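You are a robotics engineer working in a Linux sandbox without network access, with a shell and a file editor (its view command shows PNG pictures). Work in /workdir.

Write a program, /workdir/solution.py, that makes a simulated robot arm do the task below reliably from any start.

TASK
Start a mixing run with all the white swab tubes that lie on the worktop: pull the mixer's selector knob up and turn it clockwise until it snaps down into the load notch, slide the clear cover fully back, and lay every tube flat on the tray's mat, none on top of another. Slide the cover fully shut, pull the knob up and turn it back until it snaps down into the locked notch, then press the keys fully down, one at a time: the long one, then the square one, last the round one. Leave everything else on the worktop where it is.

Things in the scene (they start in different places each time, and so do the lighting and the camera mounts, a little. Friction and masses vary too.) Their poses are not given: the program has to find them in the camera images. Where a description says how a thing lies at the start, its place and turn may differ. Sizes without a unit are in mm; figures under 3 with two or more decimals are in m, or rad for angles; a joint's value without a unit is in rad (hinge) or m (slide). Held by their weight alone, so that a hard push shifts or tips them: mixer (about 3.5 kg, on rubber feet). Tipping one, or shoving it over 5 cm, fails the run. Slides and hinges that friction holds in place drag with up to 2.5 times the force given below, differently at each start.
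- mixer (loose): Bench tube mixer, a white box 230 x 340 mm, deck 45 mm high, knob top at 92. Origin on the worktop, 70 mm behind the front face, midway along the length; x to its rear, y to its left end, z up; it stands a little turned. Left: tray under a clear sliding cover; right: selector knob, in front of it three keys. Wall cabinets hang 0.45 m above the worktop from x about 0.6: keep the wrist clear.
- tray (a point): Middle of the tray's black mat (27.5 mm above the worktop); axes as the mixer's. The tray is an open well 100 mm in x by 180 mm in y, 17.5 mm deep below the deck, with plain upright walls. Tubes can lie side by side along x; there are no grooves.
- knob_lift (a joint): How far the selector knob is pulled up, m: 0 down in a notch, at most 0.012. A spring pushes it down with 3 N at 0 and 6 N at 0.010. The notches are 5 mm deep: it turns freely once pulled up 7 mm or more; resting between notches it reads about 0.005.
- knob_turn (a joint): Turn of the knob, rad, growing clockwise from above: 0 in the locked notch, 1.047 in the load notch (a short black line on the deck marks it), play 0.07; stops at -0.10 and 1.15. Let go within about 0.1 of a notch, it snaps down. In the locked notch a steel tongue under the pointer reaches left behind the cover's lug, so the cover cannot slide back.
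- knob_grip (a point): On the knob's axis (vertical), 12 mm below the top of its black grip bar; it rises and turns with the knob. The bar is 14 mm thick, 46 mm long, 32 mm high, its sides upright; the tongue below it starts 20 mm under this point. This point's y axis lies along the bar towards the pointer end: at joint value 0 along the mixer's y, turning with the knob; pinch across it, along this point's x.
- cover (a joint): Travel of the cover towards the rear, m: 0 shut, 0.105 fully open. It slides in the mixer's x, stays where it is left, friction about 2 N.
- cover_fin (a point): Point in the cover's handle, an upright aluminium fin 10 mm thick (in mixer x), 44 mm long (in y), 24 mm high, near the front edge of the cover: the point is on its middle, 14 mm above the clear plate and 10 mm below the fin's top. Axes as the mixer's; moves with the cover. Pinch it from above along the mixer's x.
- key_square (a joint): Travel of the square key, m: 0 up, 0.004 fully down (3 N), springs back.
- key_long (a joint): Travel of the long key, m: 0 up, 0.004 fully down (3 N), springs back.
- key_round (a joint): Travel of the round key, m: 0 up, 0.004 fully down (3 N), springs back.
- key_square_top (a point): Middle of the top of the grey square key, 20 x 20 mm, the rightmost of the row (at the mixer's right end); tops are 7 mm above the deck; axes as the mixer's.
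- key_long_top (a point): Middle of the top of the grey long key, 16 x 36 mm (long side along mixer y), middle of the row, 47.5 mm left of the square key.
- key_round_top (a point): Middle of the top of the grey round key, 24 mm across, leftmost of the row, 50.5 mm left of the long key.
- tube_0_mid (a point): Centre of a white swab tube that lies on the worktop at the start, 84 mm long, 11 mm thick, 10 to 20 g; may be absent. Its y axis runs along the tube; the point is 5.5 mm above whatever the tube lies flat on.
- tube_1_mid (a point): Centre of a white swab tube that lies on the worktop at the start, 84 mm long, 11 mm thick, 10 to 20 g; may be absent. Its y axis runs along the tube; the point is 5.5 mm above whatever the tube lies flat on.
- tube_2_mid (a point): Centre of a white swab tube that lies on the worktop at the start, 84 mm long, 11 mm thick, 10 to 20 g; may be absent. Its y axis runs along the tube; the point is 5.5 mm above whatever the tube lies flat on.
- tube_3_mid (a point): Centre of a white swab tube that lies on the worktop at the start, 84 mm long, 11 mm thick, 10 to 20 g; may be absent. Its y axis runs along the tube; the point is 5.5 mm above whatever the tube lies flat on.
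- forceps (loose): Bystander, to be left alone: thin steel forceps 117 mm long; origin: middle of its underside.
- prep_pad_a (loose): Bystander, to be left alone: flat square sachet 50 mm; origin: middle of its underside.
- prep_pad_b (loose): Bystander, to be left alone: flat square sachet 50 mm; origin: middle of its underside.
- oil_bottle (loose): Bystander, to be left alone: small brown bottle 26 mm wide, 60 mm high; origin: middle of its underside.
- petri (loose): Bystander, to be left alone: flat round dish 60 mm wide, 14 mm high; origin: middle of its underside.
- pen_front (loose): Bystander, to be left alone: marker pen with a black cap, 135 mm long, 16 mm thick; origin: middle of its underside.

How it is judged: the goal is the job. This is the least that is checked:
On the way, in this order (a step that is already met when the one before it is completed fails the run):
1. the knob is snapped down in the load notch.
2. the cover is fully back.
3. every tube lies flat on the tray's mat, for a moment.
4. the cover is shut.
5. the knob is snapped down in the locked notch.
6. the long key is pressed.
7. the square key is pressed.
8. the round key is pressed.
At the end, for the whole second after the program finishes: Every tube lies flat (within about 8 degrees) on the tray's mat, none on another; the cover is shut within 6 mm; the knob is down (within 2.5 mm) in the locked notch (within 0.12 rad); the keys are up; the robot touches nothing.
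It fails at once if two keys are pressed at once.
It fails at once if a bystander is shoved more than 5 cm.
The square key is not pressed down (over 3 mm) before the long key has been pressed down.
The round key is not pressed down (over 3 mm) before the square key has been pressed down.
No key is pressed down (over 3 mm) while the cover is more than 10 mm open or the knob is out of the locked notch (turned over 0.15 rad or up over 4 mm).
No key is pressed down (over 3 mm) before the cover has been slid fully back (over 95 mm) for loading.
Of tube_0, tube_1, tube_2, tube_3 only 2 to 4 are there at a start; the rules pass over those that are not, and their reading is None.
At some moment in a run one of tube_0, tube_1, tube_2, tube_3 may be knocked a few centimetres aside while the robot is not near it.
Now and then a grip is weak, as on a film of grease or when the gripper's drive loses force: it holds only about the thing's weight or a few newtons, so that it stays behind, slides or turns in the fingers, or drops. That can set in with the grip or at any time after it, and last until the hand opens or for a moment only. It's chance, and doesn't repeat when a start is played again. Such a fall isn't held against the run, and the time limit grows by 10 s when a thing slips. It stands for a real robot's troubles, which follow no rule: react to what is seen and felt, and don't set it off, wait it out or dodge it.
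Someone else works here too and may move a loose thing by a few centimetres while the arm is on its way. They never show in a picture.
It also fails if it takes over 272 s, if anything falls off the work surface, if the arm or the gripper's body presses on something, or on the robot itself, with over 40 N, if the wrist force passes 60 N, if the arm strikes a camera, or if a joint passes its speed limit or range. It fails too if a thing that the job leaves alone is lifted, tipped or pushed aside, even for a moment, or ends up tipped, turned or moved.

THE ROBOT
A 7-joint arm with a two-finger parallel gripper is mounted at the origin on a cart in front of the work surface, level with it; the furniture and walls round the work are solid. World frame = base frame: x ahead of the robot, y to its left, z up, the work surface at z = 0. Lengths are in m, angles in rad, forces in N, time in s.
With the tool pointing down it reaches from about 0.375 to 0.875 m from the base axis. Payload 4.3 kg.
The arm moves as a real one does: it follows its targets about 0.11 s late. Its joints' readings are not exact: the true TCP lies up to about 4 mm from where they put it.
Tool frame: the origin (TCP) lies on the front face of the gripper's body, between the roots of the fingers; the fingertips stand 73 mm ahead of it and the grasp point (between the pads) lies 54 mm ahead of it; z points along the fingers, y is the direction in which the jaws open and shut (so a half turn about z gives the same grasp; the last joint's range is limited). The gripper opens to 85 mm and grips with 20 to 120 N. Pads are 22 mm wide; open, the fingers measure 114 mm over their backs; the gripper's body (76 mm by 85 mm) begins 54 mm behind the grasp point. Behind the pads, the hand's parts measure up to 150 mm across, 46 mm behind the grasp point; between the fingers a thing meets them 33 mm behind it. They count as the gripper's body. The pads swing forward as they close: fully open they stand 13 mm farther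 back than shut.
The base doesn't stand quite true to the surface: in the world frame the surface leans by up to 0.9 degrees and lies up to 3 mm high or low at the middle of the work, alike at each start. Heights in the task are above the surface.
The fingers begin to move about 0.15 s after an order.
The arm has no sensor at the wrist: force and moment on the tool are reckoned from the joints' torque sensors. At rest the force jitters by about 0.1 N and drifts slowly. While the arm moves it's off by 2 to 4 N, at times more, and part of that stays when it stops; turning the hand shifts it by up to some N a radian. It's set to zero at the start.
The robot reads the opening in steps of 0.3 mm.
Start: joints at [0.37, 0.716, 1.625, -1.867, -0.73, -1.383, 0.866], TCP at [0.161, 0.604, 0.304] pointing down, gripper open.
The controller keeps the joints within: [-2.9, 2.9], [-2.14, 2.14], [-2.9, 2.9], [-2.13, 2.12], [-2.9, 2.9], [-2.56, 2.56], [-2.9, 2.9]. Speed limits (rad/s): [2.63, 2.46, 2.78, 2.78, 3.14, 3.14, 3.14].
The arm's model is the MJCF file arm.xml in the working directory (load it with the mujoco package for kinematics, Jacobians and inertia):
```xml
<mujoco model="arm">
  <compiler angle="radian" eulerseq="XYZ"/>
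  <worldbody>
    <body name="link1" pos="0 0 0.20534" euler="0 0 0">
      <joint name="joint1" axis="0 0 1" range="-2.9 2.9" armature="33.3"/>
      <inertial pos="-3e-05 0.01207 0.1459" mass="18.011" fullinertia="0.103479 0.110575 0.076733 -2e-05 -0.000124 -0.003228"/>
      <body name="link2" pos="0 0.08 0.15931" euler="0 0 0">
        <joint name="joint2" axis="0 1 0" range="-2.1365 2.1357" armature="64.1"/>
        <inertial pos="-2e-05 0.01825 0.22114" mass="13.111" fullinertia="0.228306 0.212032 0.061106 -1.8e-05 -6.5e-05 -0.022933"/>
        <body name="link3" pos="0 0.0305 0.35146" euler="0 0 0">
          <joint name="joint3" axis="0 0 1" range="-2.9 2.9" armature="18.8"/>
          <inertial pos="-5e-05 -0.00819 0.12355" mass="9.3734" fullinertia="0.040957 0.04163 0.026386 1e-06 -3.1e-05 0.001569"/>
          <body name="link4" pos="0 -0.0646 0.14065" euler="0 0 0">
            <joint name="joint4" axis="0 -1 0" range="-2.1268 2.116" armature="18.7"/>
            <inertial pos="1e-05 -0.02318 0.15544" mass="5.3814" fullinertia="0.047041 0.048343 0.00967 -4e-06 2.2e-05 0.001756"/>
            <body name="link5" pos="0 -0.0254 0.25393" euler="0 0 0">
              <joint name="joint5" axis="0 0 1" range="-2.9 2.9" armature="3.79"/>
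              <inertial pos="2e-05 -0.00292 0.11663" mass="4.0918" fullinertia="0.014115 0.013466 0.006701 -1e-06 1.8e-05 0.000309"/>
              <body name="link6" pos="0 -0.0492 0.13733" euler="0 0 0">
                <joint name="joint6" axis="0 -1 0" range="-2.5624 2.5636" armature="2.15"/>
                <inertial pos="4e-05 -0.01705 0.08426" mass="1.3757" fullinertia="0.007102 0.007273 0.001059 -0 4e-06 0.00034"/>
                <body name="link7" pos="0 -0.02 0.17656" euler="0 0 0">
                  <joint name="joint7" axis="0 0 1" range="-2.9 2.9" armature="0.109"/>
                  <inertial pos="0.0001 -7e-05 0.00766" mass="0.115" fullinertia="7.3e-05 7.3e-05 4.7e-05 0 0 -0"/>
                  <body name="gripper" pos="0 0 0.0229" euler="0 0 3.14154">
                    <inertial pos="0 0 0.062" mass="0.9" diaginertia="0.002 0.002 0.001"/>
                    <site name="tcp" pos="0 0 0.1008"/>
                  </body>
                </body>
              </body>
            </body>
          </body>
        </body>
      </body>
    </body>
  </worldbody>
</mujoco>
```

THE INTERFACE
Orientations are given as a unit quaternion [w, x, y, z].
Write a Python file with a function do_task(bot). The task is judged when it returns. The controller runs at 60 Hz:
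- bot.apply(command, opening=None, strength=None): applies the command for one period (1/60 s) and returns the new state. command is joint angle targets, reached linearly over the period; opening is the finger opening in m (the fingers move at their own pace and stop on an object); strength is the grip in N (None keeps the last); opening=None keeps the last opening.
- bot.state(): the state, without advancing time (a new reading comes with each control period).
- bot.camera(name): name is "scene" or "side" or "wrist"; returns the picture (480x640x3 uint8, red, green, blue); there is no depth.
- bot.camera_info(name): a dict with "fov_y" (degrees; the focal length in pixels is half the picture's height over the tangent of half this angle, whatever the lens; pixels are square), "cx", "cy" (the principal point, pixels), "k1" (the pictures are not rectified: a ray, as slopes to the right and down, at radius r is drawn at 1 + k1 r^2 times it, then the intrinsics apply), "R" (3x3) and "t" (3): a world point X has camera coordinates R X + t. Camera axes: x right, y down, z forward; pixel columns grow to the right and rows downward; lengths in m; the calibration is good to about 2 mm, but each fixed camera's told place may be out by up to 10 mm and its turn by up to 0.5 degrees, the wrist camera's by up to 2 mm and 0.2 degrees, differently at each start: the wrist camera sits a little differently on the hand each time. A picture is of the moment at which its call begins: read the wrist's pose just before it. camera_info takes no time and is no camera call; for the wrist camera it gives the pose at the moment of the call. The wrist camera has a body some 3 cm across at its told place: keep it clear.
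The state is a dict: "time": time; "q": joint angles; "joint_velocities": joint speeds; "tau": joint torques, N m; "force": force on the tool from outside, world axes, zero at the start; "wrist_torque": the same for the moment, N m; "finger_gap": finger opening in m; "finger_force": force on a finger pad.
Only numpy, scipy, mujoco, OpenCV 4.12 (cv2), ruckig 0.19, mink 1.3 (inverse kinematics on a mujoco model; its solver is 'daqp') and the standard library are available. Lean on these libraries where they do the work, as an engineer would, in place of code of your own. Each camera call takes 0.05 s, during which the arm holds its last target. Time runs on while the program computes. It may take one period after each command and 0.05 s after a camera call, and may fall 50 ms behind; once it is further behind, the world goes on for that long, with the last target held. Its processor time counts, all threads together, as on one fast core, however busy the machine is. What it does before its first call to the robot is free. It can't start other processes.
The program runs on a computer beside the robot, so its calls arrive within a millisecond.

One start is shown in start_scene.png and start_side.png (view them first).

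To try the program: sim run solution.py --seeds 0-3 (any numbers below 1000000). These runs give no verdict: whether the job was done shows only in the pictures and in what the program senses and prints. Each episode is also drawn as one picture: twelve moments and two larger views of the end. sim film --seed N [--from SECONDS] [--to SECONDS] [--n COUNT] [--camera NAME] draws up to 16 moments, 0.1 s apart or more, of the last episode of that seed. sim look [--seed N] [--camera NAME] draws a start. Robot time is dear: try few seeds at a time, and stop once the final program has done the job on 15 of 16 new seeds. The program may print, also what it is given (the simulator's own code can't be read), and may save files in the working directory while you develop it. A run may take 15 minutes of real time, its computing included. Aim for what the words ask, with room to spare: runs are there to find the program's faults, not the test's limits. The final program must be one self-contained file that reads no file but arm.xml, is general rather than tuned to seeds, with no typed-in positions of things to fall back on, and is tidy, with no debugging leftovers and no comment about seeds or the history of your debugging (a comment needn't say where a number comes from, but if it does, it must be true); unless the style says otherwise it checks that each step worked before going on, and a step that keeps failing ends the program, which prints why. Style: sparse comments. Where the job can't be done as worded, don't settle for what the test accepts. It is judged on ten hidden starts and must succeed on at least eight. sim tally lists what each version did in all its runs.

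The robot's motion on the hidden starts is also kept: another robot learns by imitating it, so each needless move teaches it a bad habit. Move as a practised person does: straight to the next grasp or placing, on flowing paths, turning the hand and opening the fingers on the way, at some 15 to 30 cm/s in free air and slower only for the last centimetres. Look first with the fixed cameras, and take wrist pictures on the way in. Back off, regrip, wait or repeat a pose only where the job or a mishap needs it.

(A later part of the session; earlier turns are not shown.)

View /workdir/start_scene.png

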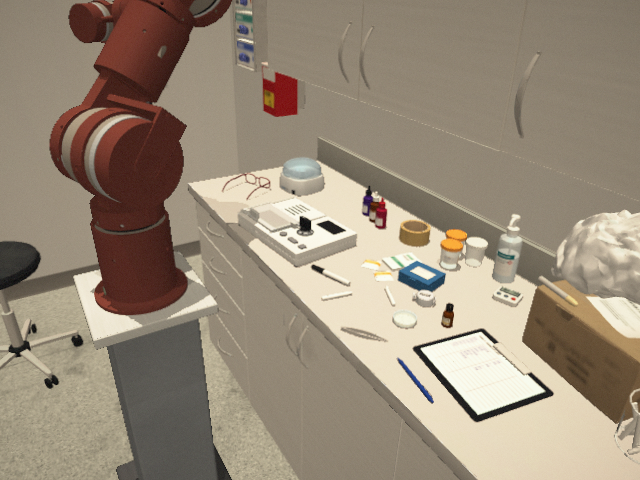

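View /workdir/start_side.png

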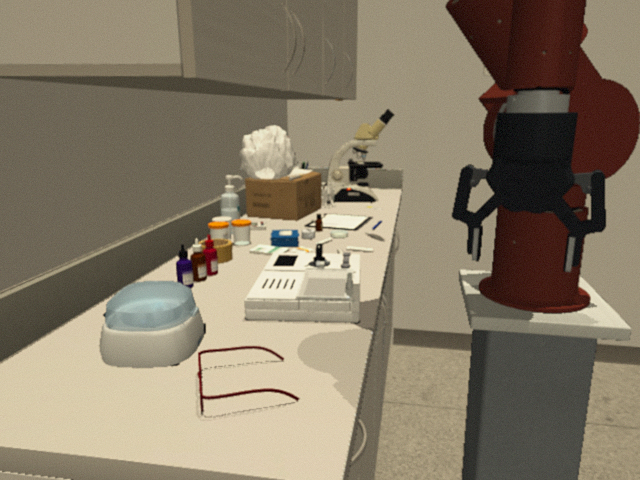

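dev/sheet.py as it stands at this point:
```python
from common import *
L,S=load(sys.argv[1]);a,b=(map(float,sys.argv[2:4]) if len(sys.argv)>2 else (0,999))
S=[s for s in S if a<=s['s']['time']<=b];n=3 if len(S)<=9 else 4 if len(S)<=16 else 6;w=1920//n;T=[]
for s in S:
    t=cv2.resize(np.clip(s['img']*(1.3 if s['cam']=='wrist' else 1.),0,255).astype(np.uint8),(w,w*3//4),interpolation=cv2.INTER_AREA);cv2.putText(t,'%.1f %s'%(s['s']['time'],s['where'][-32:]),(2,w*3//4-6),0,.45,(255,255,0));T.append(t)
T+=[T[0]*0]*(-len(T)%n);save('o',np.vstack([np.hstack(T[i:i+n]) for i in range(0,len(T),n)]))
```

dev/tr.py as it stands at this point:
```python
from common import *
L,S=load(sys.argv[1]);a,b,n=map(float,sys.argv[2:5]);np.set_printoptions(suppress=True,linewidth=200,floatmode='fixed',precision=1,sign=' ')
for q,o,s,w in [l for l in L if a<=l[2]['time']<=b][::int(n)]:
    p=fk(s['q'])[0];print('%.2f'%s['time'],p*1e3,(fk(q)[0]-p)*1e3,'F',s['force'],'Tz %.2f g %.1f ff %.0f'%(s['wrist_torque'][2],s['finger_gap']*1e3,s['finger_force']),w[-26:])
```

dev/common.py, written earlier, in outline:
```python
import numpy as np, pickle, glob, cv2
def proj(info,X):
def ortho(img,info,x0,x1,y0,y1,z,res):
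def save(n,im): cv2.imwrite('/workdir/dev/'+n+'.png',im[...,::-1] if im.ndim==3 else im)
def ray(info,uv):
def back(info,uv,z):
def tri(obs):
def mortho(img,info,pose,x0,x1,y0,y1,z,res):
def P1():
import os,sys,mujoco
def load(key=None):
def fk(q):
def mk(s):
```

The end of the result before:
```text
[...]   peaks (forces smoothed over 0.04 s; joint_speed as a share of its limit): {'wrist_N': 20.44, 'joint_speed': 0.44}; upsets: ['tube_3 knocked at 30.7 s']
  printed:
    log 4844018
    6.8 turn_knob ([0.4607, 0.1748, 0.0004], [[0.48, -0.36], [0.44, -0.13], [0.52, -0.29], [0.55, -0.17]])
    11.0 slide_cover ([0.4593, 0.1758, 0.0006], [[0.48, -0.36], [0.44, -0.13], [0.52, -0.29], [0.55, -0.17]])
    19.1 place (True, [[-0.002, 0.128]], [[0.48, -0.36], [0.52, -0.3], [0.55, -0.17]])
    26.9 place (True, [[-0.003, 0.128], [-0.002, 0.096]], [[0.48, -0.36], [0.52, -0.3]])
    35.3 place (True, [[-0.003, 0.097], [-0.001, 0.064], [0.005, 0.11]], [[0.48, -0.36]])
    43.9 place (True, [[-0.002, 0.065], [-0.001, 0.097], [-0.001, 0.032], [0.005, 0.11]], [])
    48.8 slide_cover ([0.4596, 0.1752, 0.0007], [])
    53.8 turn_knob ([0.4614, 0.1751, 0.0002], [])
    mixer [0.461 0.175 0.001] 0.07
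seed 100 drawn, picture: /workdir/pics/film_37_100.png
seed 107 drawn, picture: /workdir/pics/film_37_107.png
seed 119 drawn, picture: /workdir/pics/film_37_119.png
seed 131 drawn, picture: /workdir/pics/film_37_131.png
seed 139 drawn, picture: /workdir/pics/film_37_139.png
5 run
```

```bash
cd /workdir/dev && python sheet.py 4871453 40 62; cp o.png o1.png; python sheet.py 4775157 11 24; cp o.png o2.png; python sheet.py 4866846 22 76; python tr.py 4775157 22.4 23.2 3;  python tr.py 4866846 63 67 6; sim tally | tail -4
```

View /workdir/dev/o1.png

View /workdir/dev/o2.png

View /workdir/dev/o.png

```text
22.41 [ 506.9 -344.6  111.4] [14.4 -6.7 -7.7] F [-4.1 -2.0  3.2] Tz 0.31 g 41.9 ff 0 load/pick/reach_for
22.46 [ 508.4 -348.9  106.7] [14.2 -6.4 -9.0] F [-4.8 -1.5  3.3] Tz 0.38 g 41.9 ff 0 load/pick/reach_for
22.51 [ 510.0 -353.1  101.2] [ 14.1  -6.5 -13.5] F [-5.3 -1.5  1.7] Tz 0.46 g 41.9 ff 0 h_for/sight/bridge_picture
22.61 [ 512.5 -360.0   88.1] [ 12.5  -0.3 -11.0] F [-5.2 -1.9  1.2] Tz 0.45 g 41.9 ff 0 load/pick/reach_for/lower
22.66 [ 512.9 -361.9   81.0] [ 12.4   1.5 -11.1] F [-4.7 -1.6  1.8] Tz 0.34 g 41.9 ff 0 load/pick/reach_for/lower
22.71 [ 513.8 -362.9   73.8] [ 10.4   0.6 -11.0] F [-4.2 -0.2  1.5] Tz 0.43 g 41.9 ff 0 load/pick/reach_for/lower
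22.76 [ 514.3 -364.2   66.5] [  9.9   1.7 -10.7] F [-4.8 -0.5  1.7] Tz 0.45 g 36.1 ff 0 load/pick/reach_for/lower
22.81 [ 514.2 -364.8   59.2] [ 10.2   2.8 -10.4] F [-3.3 -1.5  2.0] Tz 0.25 g 28.7 ff 0 load/pick/reach_for/lower
22.86 [ 513.6 -365.0   52.1] [10.9  3.6 -9.9] F [-4.5 -2.2  1.2] Tz 0.36 g 23.2 ff 0 load/pick/reach_for/lower
22.91 [ 513.1 -364.8   45.2] [11.4  3.5 -9.1] F [-3.6 -2.7  1.0] Tz 0.25 g 22.9 ff 0 load/pick/reach_for/lower
22.96 [ 512.7 -364.3   38.7] [11.8  3.0 -8.1] F [-3.2 -2.5  1.6] Tz 0.18 g 22.9 ff 0 load/pick/reach_for/lower
23.01 [ 512.5 -363.7   32.6] [12.1  2.4 -7.1] F [-4.2 -2.8  2.2] Tz 0.26 g 22.9 ff 0 load/pick/reach_for/lower
23.06 [ 513.2 -363.5   27.0] [11.5  2.3 -5.6] F [-4.1 -2.8  1.9] Tz 0.26 g 22.9 ff 0 load/pick/reach_for/lower
23.11 [ 515.3 -363.7   21.8] [10.5  2.5 -3.7] F [-4.9 -2.9  1.7] Tz 0.34 g 22.9 ff 0 load/pick/reach_for/lower
63.00 [ 463.7  205.7  123.5] [ 6.6  4.3  2.0] F [-0.4 -3.3  1.9] Tz -0.10 g 34.1 ff 0 slide_cover/hover
63.10 [ 467.9  211.5  123.2] [ 7.2  4.7  2.3] F [-0.7 -0.2  0.4] Tz 0.04 g 34.1 ff 0 slide_cover/hover
63.20 [ 472.8  218.1  123.4] [ 7.3  4.5  2.1] F [-1.1 -3.1  0.4] Tz 0.04 g 34.1 ff 0 slide_cover/hover
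63.30 [ 477.8  224.6  123.5] [ 8.0  5.7  0.6] F [ 0.1 -3.3  1.2] Tz -0.02 g 34.1 ff 0 track_mixer/bridge_picture
63.45 [ 485.5  234.3  124.0] [ 6.9  4.6 -0.5] F [-0.2 -2.5  1.0] Tz 0.04 g 34.1 ff 0 slide_cover/hover/head
63.55 [ 490.3  240.3  124.0] [ 4.5  3.3 -0.8] F [-0.5 -1.3 -0.0] Tz 0.04 g 34.1 ff 0 slide_cover/hover/head
63.65 [ 495.0  246.4  123.7] [ 3.8  2.8 -0.4] F [-0.9 -0.4  1.4] Tz 0.06 g 34.1 ff 0 slide_cover/hover/head
63.75 [ 499.8  252.8  123.4] [ 2.0  0.7 -2.8] F [-0.5  0.0 -0.3] Tz 0.04 g 34.1 ff 0 slide_cover/hover/head
63.85 [ 502.8  257.5  122.5] [ 1.1 -0.8 -5.0] F [-1.1 -0.2  0.0] Tz 0.06 g 34.1 ff 0 slide_cover/hover/head
64.00 [ 506.5  262.4  120.1] [ 1.5 -1.2 -5.8] F [-1.4 -0.7  0.3] Tz 0.09 g 34.1 ff 0 slide_cover/lower
64.10 [ 508.3  264.4  116.8] [ 0.2 -1.5 -8.0] F [-1.2  0.3  0.6] Tz 0.04 g 34.1 ff 0 slide_cover/lower
64.20 [ 509.8  265.5  110.9] [ -0.8  -2.8 -10.0] F [ 0.7  0.3  1.3] Tz -0.04 g 34.1 ff 0 slide_cover/lower
64.30 [ 510.1  265.1  101.9] [ 1.1 -1.0 -9.2] F [-0.6  0.7  0.5] Tz -0.02 g 34.1 ff 0 slide_cover/lower
64.40 [ 509.5  264.0   91.4] [ 1.0  0.4 -8.3] F [ 0.5 -0.1  1.6] Tz -0.01 g 34.1 ff 0 slide_cover/lower
64.50 [ 507.7  262.2   80.6] [ 2.1  1.7 -5.1] F [-0.2  0.1  1.7] Tz 0.00 g 34.1 ff 0 slide_cover/lower
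64.60 [ 506.3  261.0   72.3] [ 3.2  2.5 -0.8] F [-1.2  0.6  1.2] Tz 0.01 g 34.1 ff 0 slide_cover/lower
64.70 [ 507.3  261.8   68.6] [ 1.2  0.4  0.5] F [-0.7  0.7  0.7] Tz 0.02 g 34.1 ff 0 slide_cover/wait
64.80 [ 508.0  262.4   68.2] [ 0.8  0.2  1.1] F [-4.0 -0.5  3.3] Tz 0.06 g 34.1 ff 2 slide_cover/wait
64.90 [ 507.8  262.4   68.1] [ 1.2  0.5  1.2] F [-33.5  -3.0  27.8] Tz 0.02 g 23.8 ff 17 slide_cover/wait
65.00 [ 508.3  262.5   68.3] [ 0.9  0.5  1.1] F [ 1.7 -6.5 16.8] Tz -0.11 g 19.3 ff 24 slide_cover/wait
65.10 [ 508.3  262.5   68.3] [ 0.9  0.6  1.1] F [ 1.8 -7.1 15.5] Tz -0.11 g 19.3 ff 24 slide_cover/wait
65.20 [ 508.3  262.5   68.3] [ 1.0  0.6  1.1] F [ 1.8 -7.0 15.5] Tz -0.12 g 19.3 ff 24 slide_cover/wait
65.30 [ 508.3  262.5   68.3] [-0.7  0.5  1.5] F [ 1.6 -7.2 15.5] Tz -0.13 g 19.3 ff 24 slide_cover/push
65.40 [ 508.4  262.5   68.8] [-3.1  0.2  1.6] F [-4.4 -6.2  0.8] Tz -0.06 g 19.3 ff 20 slide_cover/push
65.50 [ 509.0  262.8   70.2] [-7.7 -0.5 -0.2] F [-4.2 -5.9 -1.0] Tz 0.00 g 18.7 ff 19 slide_cover/push
65.60 [ 506.9  262.7   70.5] [-14.1  -1.3  -0.8] F [ 4.0 -5.1 -2.5] Tz -0.06 g 17.1 ff 21 slide_cover/push
65.70 [ 499.4  262.0   70.2] [-18.0  -1.8  -0.5] F [ 4.6 -0.8 10.6] Tz -0.06 g 17.1 ff 23 slide_cover/push
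65.80 [ 488.6  261.0   70.5] [ 0.2 -0.5 -0.3] F [ 30.5   2.9   4.0] Tz -0.14 g 17.1 ff 29 slide_cover/release
65.90 [ 485.5  258.3   71.4] [ 4.7  2.9 -1.1] F [-5.2  1.9  2.5] Tz -0.00 g 12.9 ff 2 slide_cover/release/wait
66.00 [ 490.7  260.8   71.2] [-0.5  0.3 -0.9] F [-2.2 -2.6  5.3] Tz 0.11 g 20.9 ff 3 slide_cover/release/wait
66.10 [ 491.6  265.5   70.4] [-1.3 -4.3  1.2] F [-2.0  0.4 -0.3] Tz 0.11 g 33.8 ff 0 slide_cover/rise
66.20 [ 491.6  261.8   70.7] [-1.4 -0.6  4.9] F [-1.1  0.2 -0.2] Tz 0.04 g 34.1 ff 0 slide_cover/rise
66.30 [ 490.3  257.1   73.1] [-0.1  4.1  9.8] F [-1.2  0.8 -1.3] Tz -0.00 g 34.1 ff 0 slide_cover/rise
66.40 [ 489.8  257.5   80.6] [  0.5   3.6  13.1] F [-0.7 -0.4 -1.9] Tz 0.04 g 34.1 ff 0 slide_cover/rise
66.55 [ 490.6  259.8  100.3] [-0.4  1.0  9.9] F [-1.3  0.3 -0.6] Tz 0.03 g 34.1 ff 0 slide_cover/hover/head
66.65 [ 492.1  261.1  113.1] [-1.4 -1.5  3.1] F [-1.2 -0.3 -1.6] Tz 0.08 g 34.1 ff 0 slide_cover/hover/head
66.80 [ 491.4  261.8  120.9] [-2.7 -3.2 -7.0] F [-0.4  1.0 -1.7] Tz -0.03 g 34.1 ff 0 slide_cover/lower
66.90 [ 490.5  261.6  118.4] [-1.0 -3.3 -8.9] F [-1.0  0.5  0.6] Tz 0.00 g 34.1 ff 0 slide_cover/lower
67.00 [ 490.9  262.5  112.3] [ -1.0  -3.4 -10.4] F [-1.1  1.3  1.1] Tz -0.01 g 34.1 ff 0 slide_cover/lower
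version 16, dev/run.py: 1 runs, on seeds 1; peak wrist force 22 N, highest fall 89 mm, largest shift of a thing to be left alone 0 mm
version 17, dev/run.py: 1 runs, on seeds 7; peak wrist force 36 N, highest fall 1 mm, largest shift of a thing to be left alone 11 mm
version 18, dev/run.py: 5 runs, on seeds 100,107,119,131,139; peak wrist force 67 N, highest fall 2 mm, largest shift of a thing to be left alone 2 mm
The program as it stands hasn't run.
```

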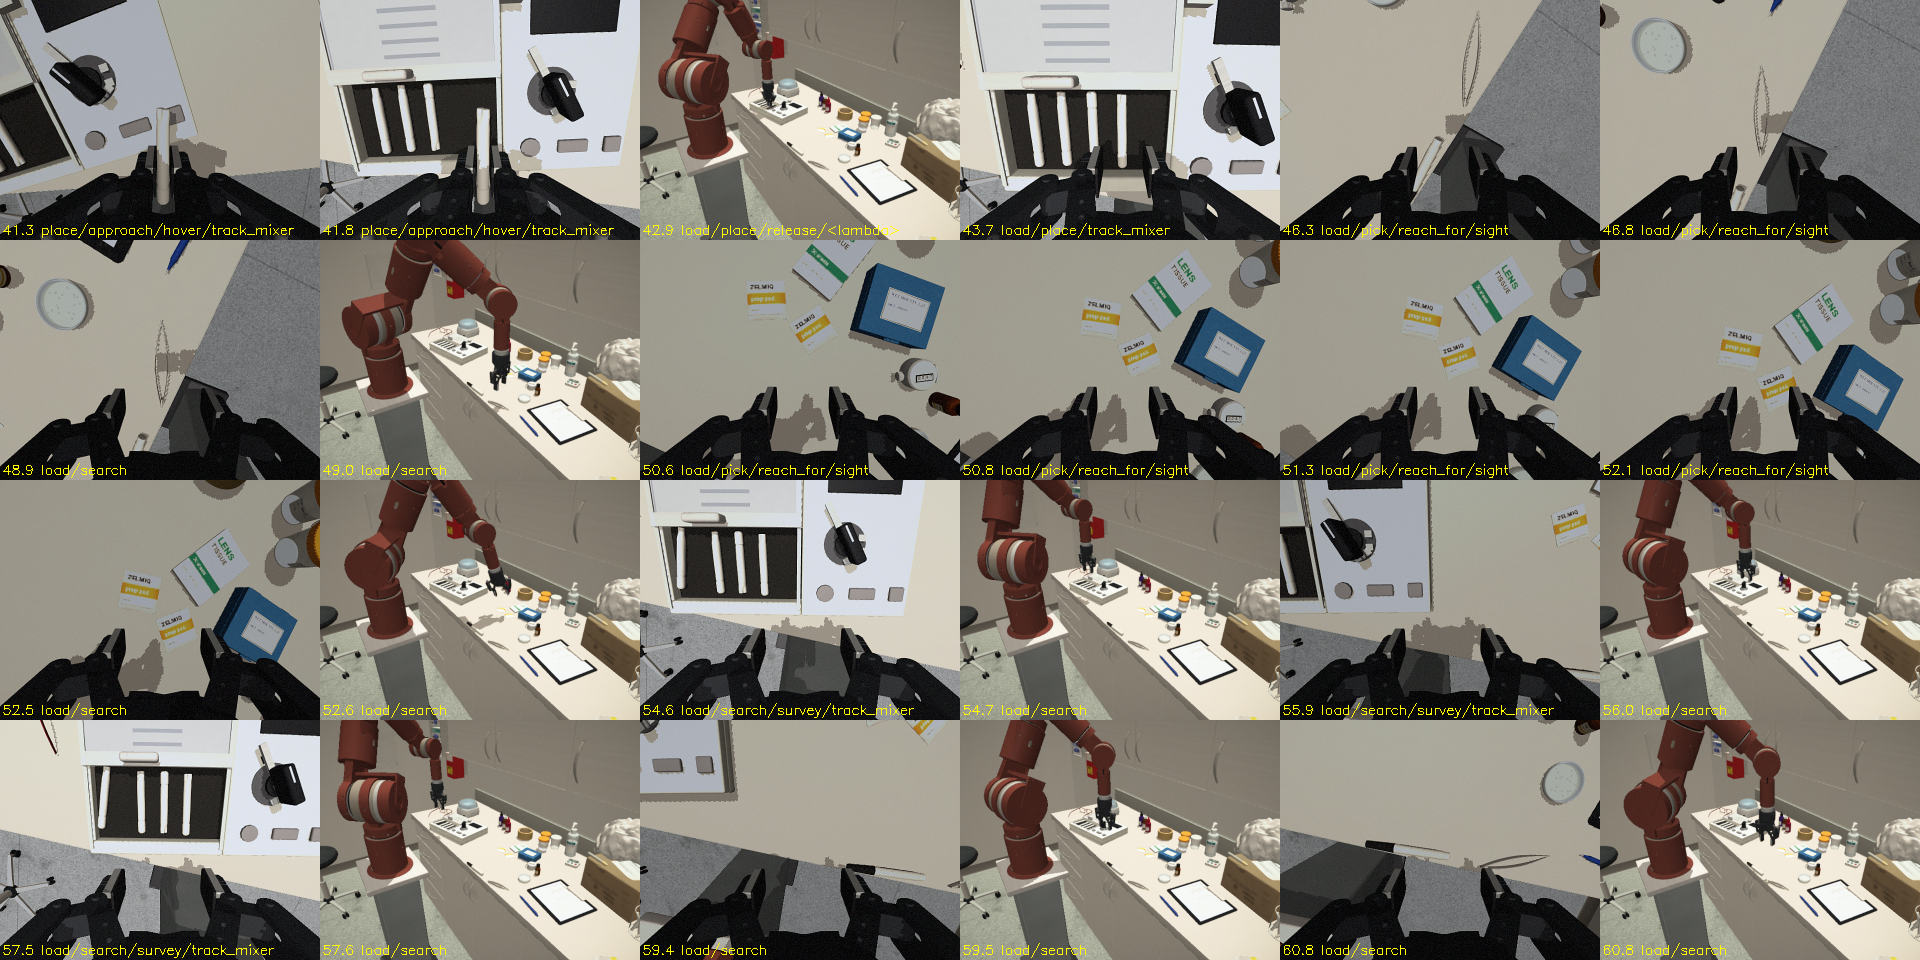

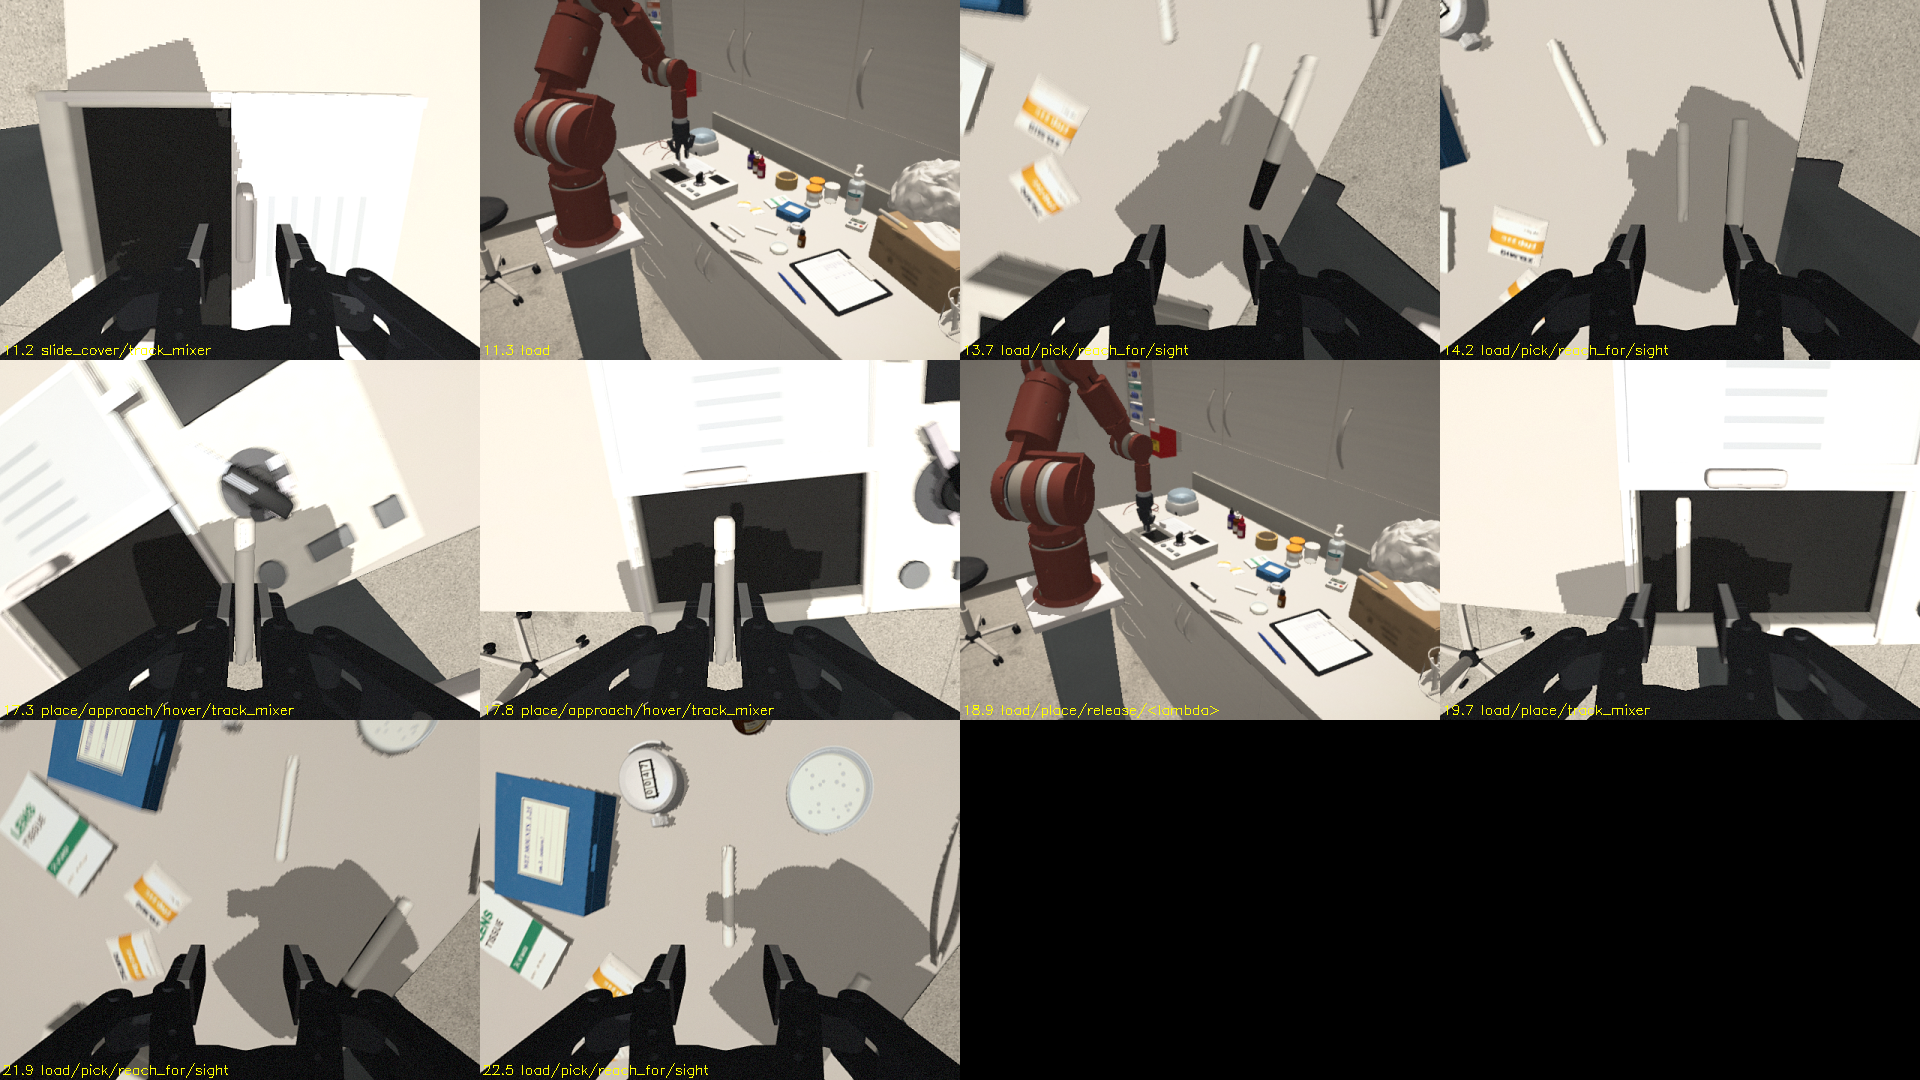

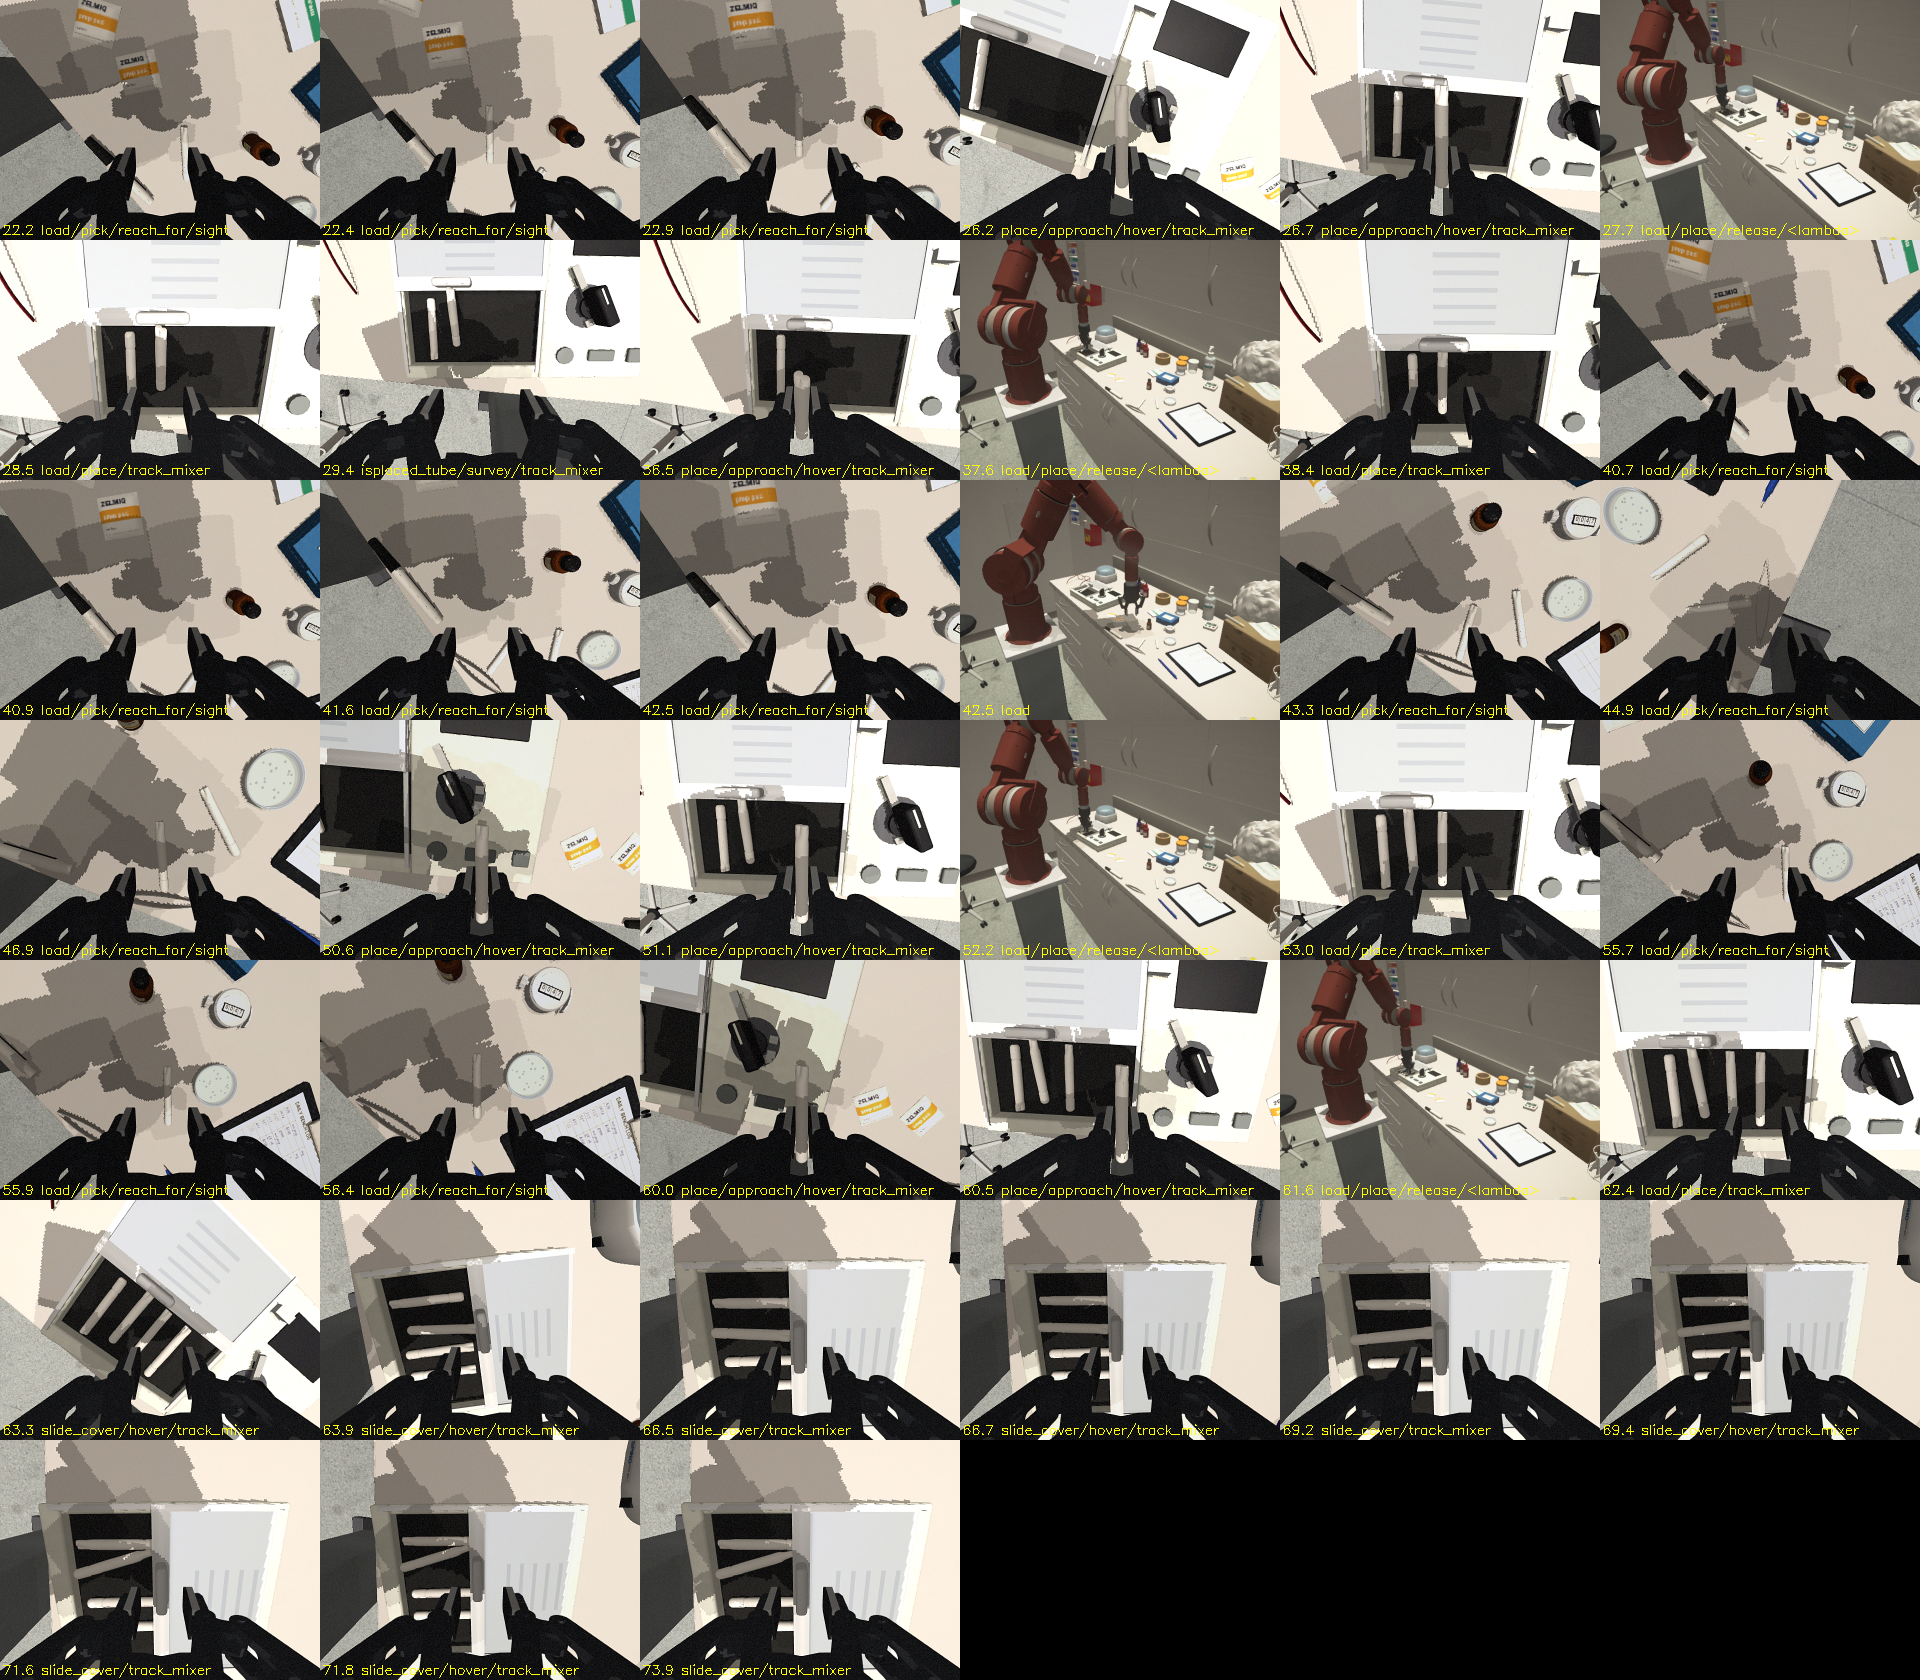

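```bash
cd /workdir/dev && cat > jq.py <<'E'
from common import *
L,S=load(sys.argv[1]);a,b,n=map(float,sys.argv[2:5]);np.set_printoptions(suppress=True,linewidth=220,floatmode='fixed',precision=2,sign=' ')
for q,o,s,w in [l for l in L if a<=l[2]['time']<=b][::int(n)]:
    print('%.2f'%s['time'],np.array(s['q']),(q-s['q'])*1e2,'e',((fk(q)[0]-s['pose'][:3])*1e3).round(0),'cab %.0f'%(clearance(s['q'])*1e3),s['pose'][:4])
E
python jq.py 4775157 21.3 23.2 5; python jq.py 4871453 60.8 62 5; python - <<'E'
from common import *
L,S=load('4866846');T=[]
for t in (22.2,41.6,43.3,44.9,46.9,55.7,56.4):
    s=min(S,key=lambda s:abs(s['s']['time']-t));T.append(ortho(s['img'],s['info'],.32,.52,-.52,-.32,0.002,.0008))
save('o',np.hstack(T))
E
```

View /workdir/dev/o.png

```text
21.31 [ 0.03  0.56 -0.21 -1.90  0.18 -0.68  0.34] [-10.29  -2.36   7.58  -1.27  -5.44   2.63   4.97] e [ 3.00  1.00  2.00] cab 19 [ 0.48 -0.13  0.12 -0.69]
21.39 [-0.06  0.55 -0.16 -1.91  0.14 -0.66  0.39] [-10.76  -2.19   8.18  -1.20  -5.68   2.53   5.29] e [ 3.00  1.00  2.00] cab 19 [ 0.48 -0.15  0.12 -0.74]
21.48 [-0.15  0.53 -0.10 -1.92  0.10 -0.64  0.43] [-11.09  -1.82   8.69  -0.83  -5.93   2.17   5.65] e [ 3.00  1.00  2.00] cab 20 [ 0.49 -0.18  0.12 -0.79]
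21.56 [-0.24  0.52 -0.03 -1.93  0.06 -0.63  0.48] [-11.25  -1.37   9.08  -0.45  -6.11   1.73   6.00] e [ 3.00  1.00  2.00] cab 21 [ 0.49 -0.20  0.12 -0.84]
21.64 [-0.34  0.51  0.04 -1.93  0.01 -0.62  0.53] [-11.23  -0.93   9.32   0.10  -6.21   1.29   6.30] e [ 5.00 -0.00  3.00] cab 22 [ 0.49 -0.22  0.12 -0.90]
21.73 [-0.43  0.51  0.11 -1.93 -0.04 -0.62  0.58] [-10.97  -0.49   9.38   0.87  -6.22   0.89   6.56] e [ 8.00 -1.00  4.00] cab 23 [ 0.50 -0.25  0.12 -0.95]
21.81 [-0.53  0.51  0.18 -1.93 -0.08 -0.62  0.63] [-10.24   0.24   9.07   1.26  -6.01   0.23   6.64] e [ 6.00  0.00  2.00] cab 25 [ 0.50 -0.27  0.12 -1.00]
21.89 [-0.62  0.51  0.25 -1.93 -0.13 -0.62  0.69] [-8.78  0.60  8.08  1.50 -5.38 -0.27  6.15] e [ 5.00  1.00  2.00] cab 26 [ 0.50 -0.29  0.12 -1.04]
22.02 [-0.74  0.52  0.34 -1.92 -0.19 -0.62  0.76] [-5.11  0.79  5.14  1.77 -3.58 -0.78  4.05] e [ 5.00  1.00  2.00] cab 28 [ 0.51 -0.31  0.12 -1.09]
22.11 [-0.79  0.53  0.38 -1.91 -0.21 -0.62  0.79] [-3.44  0.93  3.74  1.60 -2.95 -0.44  2.94] e [ 4.00  0.00  1.00] cab 28 [ 0.51 -0.32  0.12 -1.11]
22.19 [-0.83  0.53  0.41 -1.90 -0.23 -0.63  0.81] [-2.58  1.12  3.12  1.17 -2.74  0.35  1.95] e [ 4.00 -1.00 -1.00] cab 29 [ 0.51 -0.33  0.12 -1.12]
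22.27 [-0.86  0.54  0.43 -1.89 -0.25 -0.63  0.83] [-2.46  1.47  3.33  0.80 -3.29  0.91  1.61] e [ 2.00 -1.00 -1.00] cab 30 [ 0.52 -0.34  0.12 -1.12]
22.36 [-0.89  0.56  0.45 -1.89 -0.27 -0.63  0.84] [-2.57  2.15  3.64  0.77 -4.26  1.64  1.87] e [ 1.00 -0.00 -1.00] cab 33 [ 0.52 -0.35  0.11 -1.12]
22.44 [-0.91  0.57  0.47 -1.89 -0.30 -0.62  0.85] [-2.31  2.72  3.55  0.90 -5.04  1.70  2.48] e [ 1.00  1.00 -0.00] cab 38 [ 0.52 -0.35  0.10 -1.12]
22.57 [-0.94  0.61  0.51 -1.89 -0.36 -0.61  0.89] [-0.57  3.07  2.18  1.21 -5.19  0.97  3.18] e [ 1.00  2.00  0.00] cab 48 [ 0.52 -0.36  0.08 -1.12]
22.66 [-0.96  0.63  0.52 -1.88 -0.40 -0.60  0.92] [ 1.37  3.13  0.93  1.71 -4.84 -0.26  3.38] e [ 1.00  3.00  0.00] cab 53 [ 0.52 -0.36  0.07 -1.12]
22.74 [-0.95  0.66  0.53 -1.88 -0.44 -0.61  0.94] [ 2.15  3.15  0.08  2.37 -4.28 -1.50  3.17] e [-1.00 -0.00 -0.00] cab 52 [ 0.52 -0.36  0.06 -1.12]
22.82 [-0.95  0.69  0.52 -1.86 -0.47 -0.62  0.97] [ 2.72  3.29  0.16  3.05 -4.15 -2.91  3.47] e [-0.00 -0.00 -0.00] cab 50 [ 0.52 -0.36  0.05 -1.12]
22.91 [-0.93  0.72  0.52 -1.85 -0.50 -0.64  0.99] [ 3.12  3.52  0.38  4.23 -3.77 -4.80  3.24] e [-0.00 -0.00  1.00] cab 47 [ 0.52 -0.36  0.04 -1.12]
22.99 [-0.92  0.75  0.52 -1.82 -0.52 -0.68  1.02] [ 2.87  3.31  0.47  4.46 -2.99 -4.77  2.53] e [-0.00 -0.00  2.00] cab 43 [ 0.52 -0.36  0.03 -1.12]
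23.07 [-0.90  0.78  0.52 -1.79 -0.54 -0.72  1.04] [ 1.60  1.88  0.53  2.08 -2.32 -1.11  1.79] e [ 0.00 -0.00  2.00] cab 39 [ 0.52 -0.36  0.02 -1.12]
60.84 [-0.64  0.45  0.09 -1.88 -0.05 -0.81 -0.76] [ 0.23  0.33 -0.13  0.22 -0.18 -0.66  0.13] e [-0.00  0.00 -1.00] cab 49 [ 0.40 -0.32  0.17  0.23]
60.98 [-0.64  0.45  0.09 -1.88 -0.05 -0.81 -0.76] [ 0.90  0.15 -0.40 -0.07  0.12 -0.20  0.30] e [ 1.00  2.00 -1.00] cab 48 [ 0.40 -0.32  0.17  0.23]
61.06 [-0.64  0.45  0.08 -1.88 -0.05 -0.81 -0.76] [ 1.15  0.24 -0.60  0.15  0.48 -0.32  0.16] e [ 1.00  2.00 -0.00] cab 47 [ 0.40 -0.32  0.17  0.23]
61.14 [-0.63  0.45  0.08 -1.88 -0.05 -0.81 -0.76] [ 2.18  0.50 -0.93  0.49  0.88 -0.44 -0.18] e [ 1.00  3.00 -0.00] cab 46 [ 0.41 -0.31  0.17  0.25]
61.23 [-0.61  0.45  0.07 -1.88 -0.05 -0.82 -0.76] [ 3.77  0.88 -1.57  0.88  1.33 -0.54 -0.78] e [ 1.00  3.00 -0.00] cab 43 [ 0.41 -0.30  0.17  0.27]
61.31 [-0.58  0.46  0.06 -1.87 -0.04 -0.82 -0.76] [ 5.23  1.26 -2.09  1.26  1.54 -0.81 -1.16] e [ 1.00  2.00 -0.00] cab 37 [ 0.42 -0.29  0.17  0.30]
61.39 [-0.54  0.47  0.04 -1.86 -0.03 -0.83 -0.77] [ 6.05  1.55 -2.11  1.60  1.70 -1.08 -1.40] e [ 1.00  1.00 -0.00] cab 28 [ 0.43 -0.27  0.16  0.33]
61.48 [-0.49  0.48  0.02 -1.85 -0.01 -0.84 -0.78] [ 6.02  1.57 -1.58  1.68  1.74 -1.03 -1.50] e [ 0.00  1.00 -0.00] cab 18 [ 0.44 -0.25  0.16  0.37]
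61.56 [-0.43  0.49  0.01 -1.83 -0.00 -0.84 -0.79] [ 5.22  0.99 -0.73  0.91  1.92  0.61 -1.73] e [ 2.00 -0.00 -0.00] cab 7 [ 0.46 -0.23  0.16  0.42]
61.64 [-0.38  0.50 -0.00 -1.82  0.01 -0.84 -0.80] [ 4.05 -0.30  0.35 -1.29  2.19  2.64 -2.10] e [-2.00  2.00 -1.00] cab -2 [ 0.47 -0.21  0.16  0.46]
61.73 [-0.34  0.51 -0.01 -1.82  0.03 -0.83 -0.82] [ 3.08 -0.94  1.21 -1.82  1.86  3.69 -2.03] e [-0.00  2.00  0.00] cab -7 [ 0.48 -0.19  0.16  0.50]
61.81 [-0.31  0.51 -0.00 -1.83  0.04 -0.80 -0.83] [ 2.50 -0.97  2.00 -2.06  1.21  3.80 -1.61] e [-0.00  1.00  0.00] cab -9 [ 0.49 -0.17  0.15  0.54]
61.89 [-0.29  0.50  0.01 -1.84  0.05 -0.78 -0.85] [ 2.12 -0.87  2.77 -2.08  0.46  3.94 -1.05] e [-0.00  0.00  0.00] cab -9 [ 0.51 -0.15  0.15  0.58]
```

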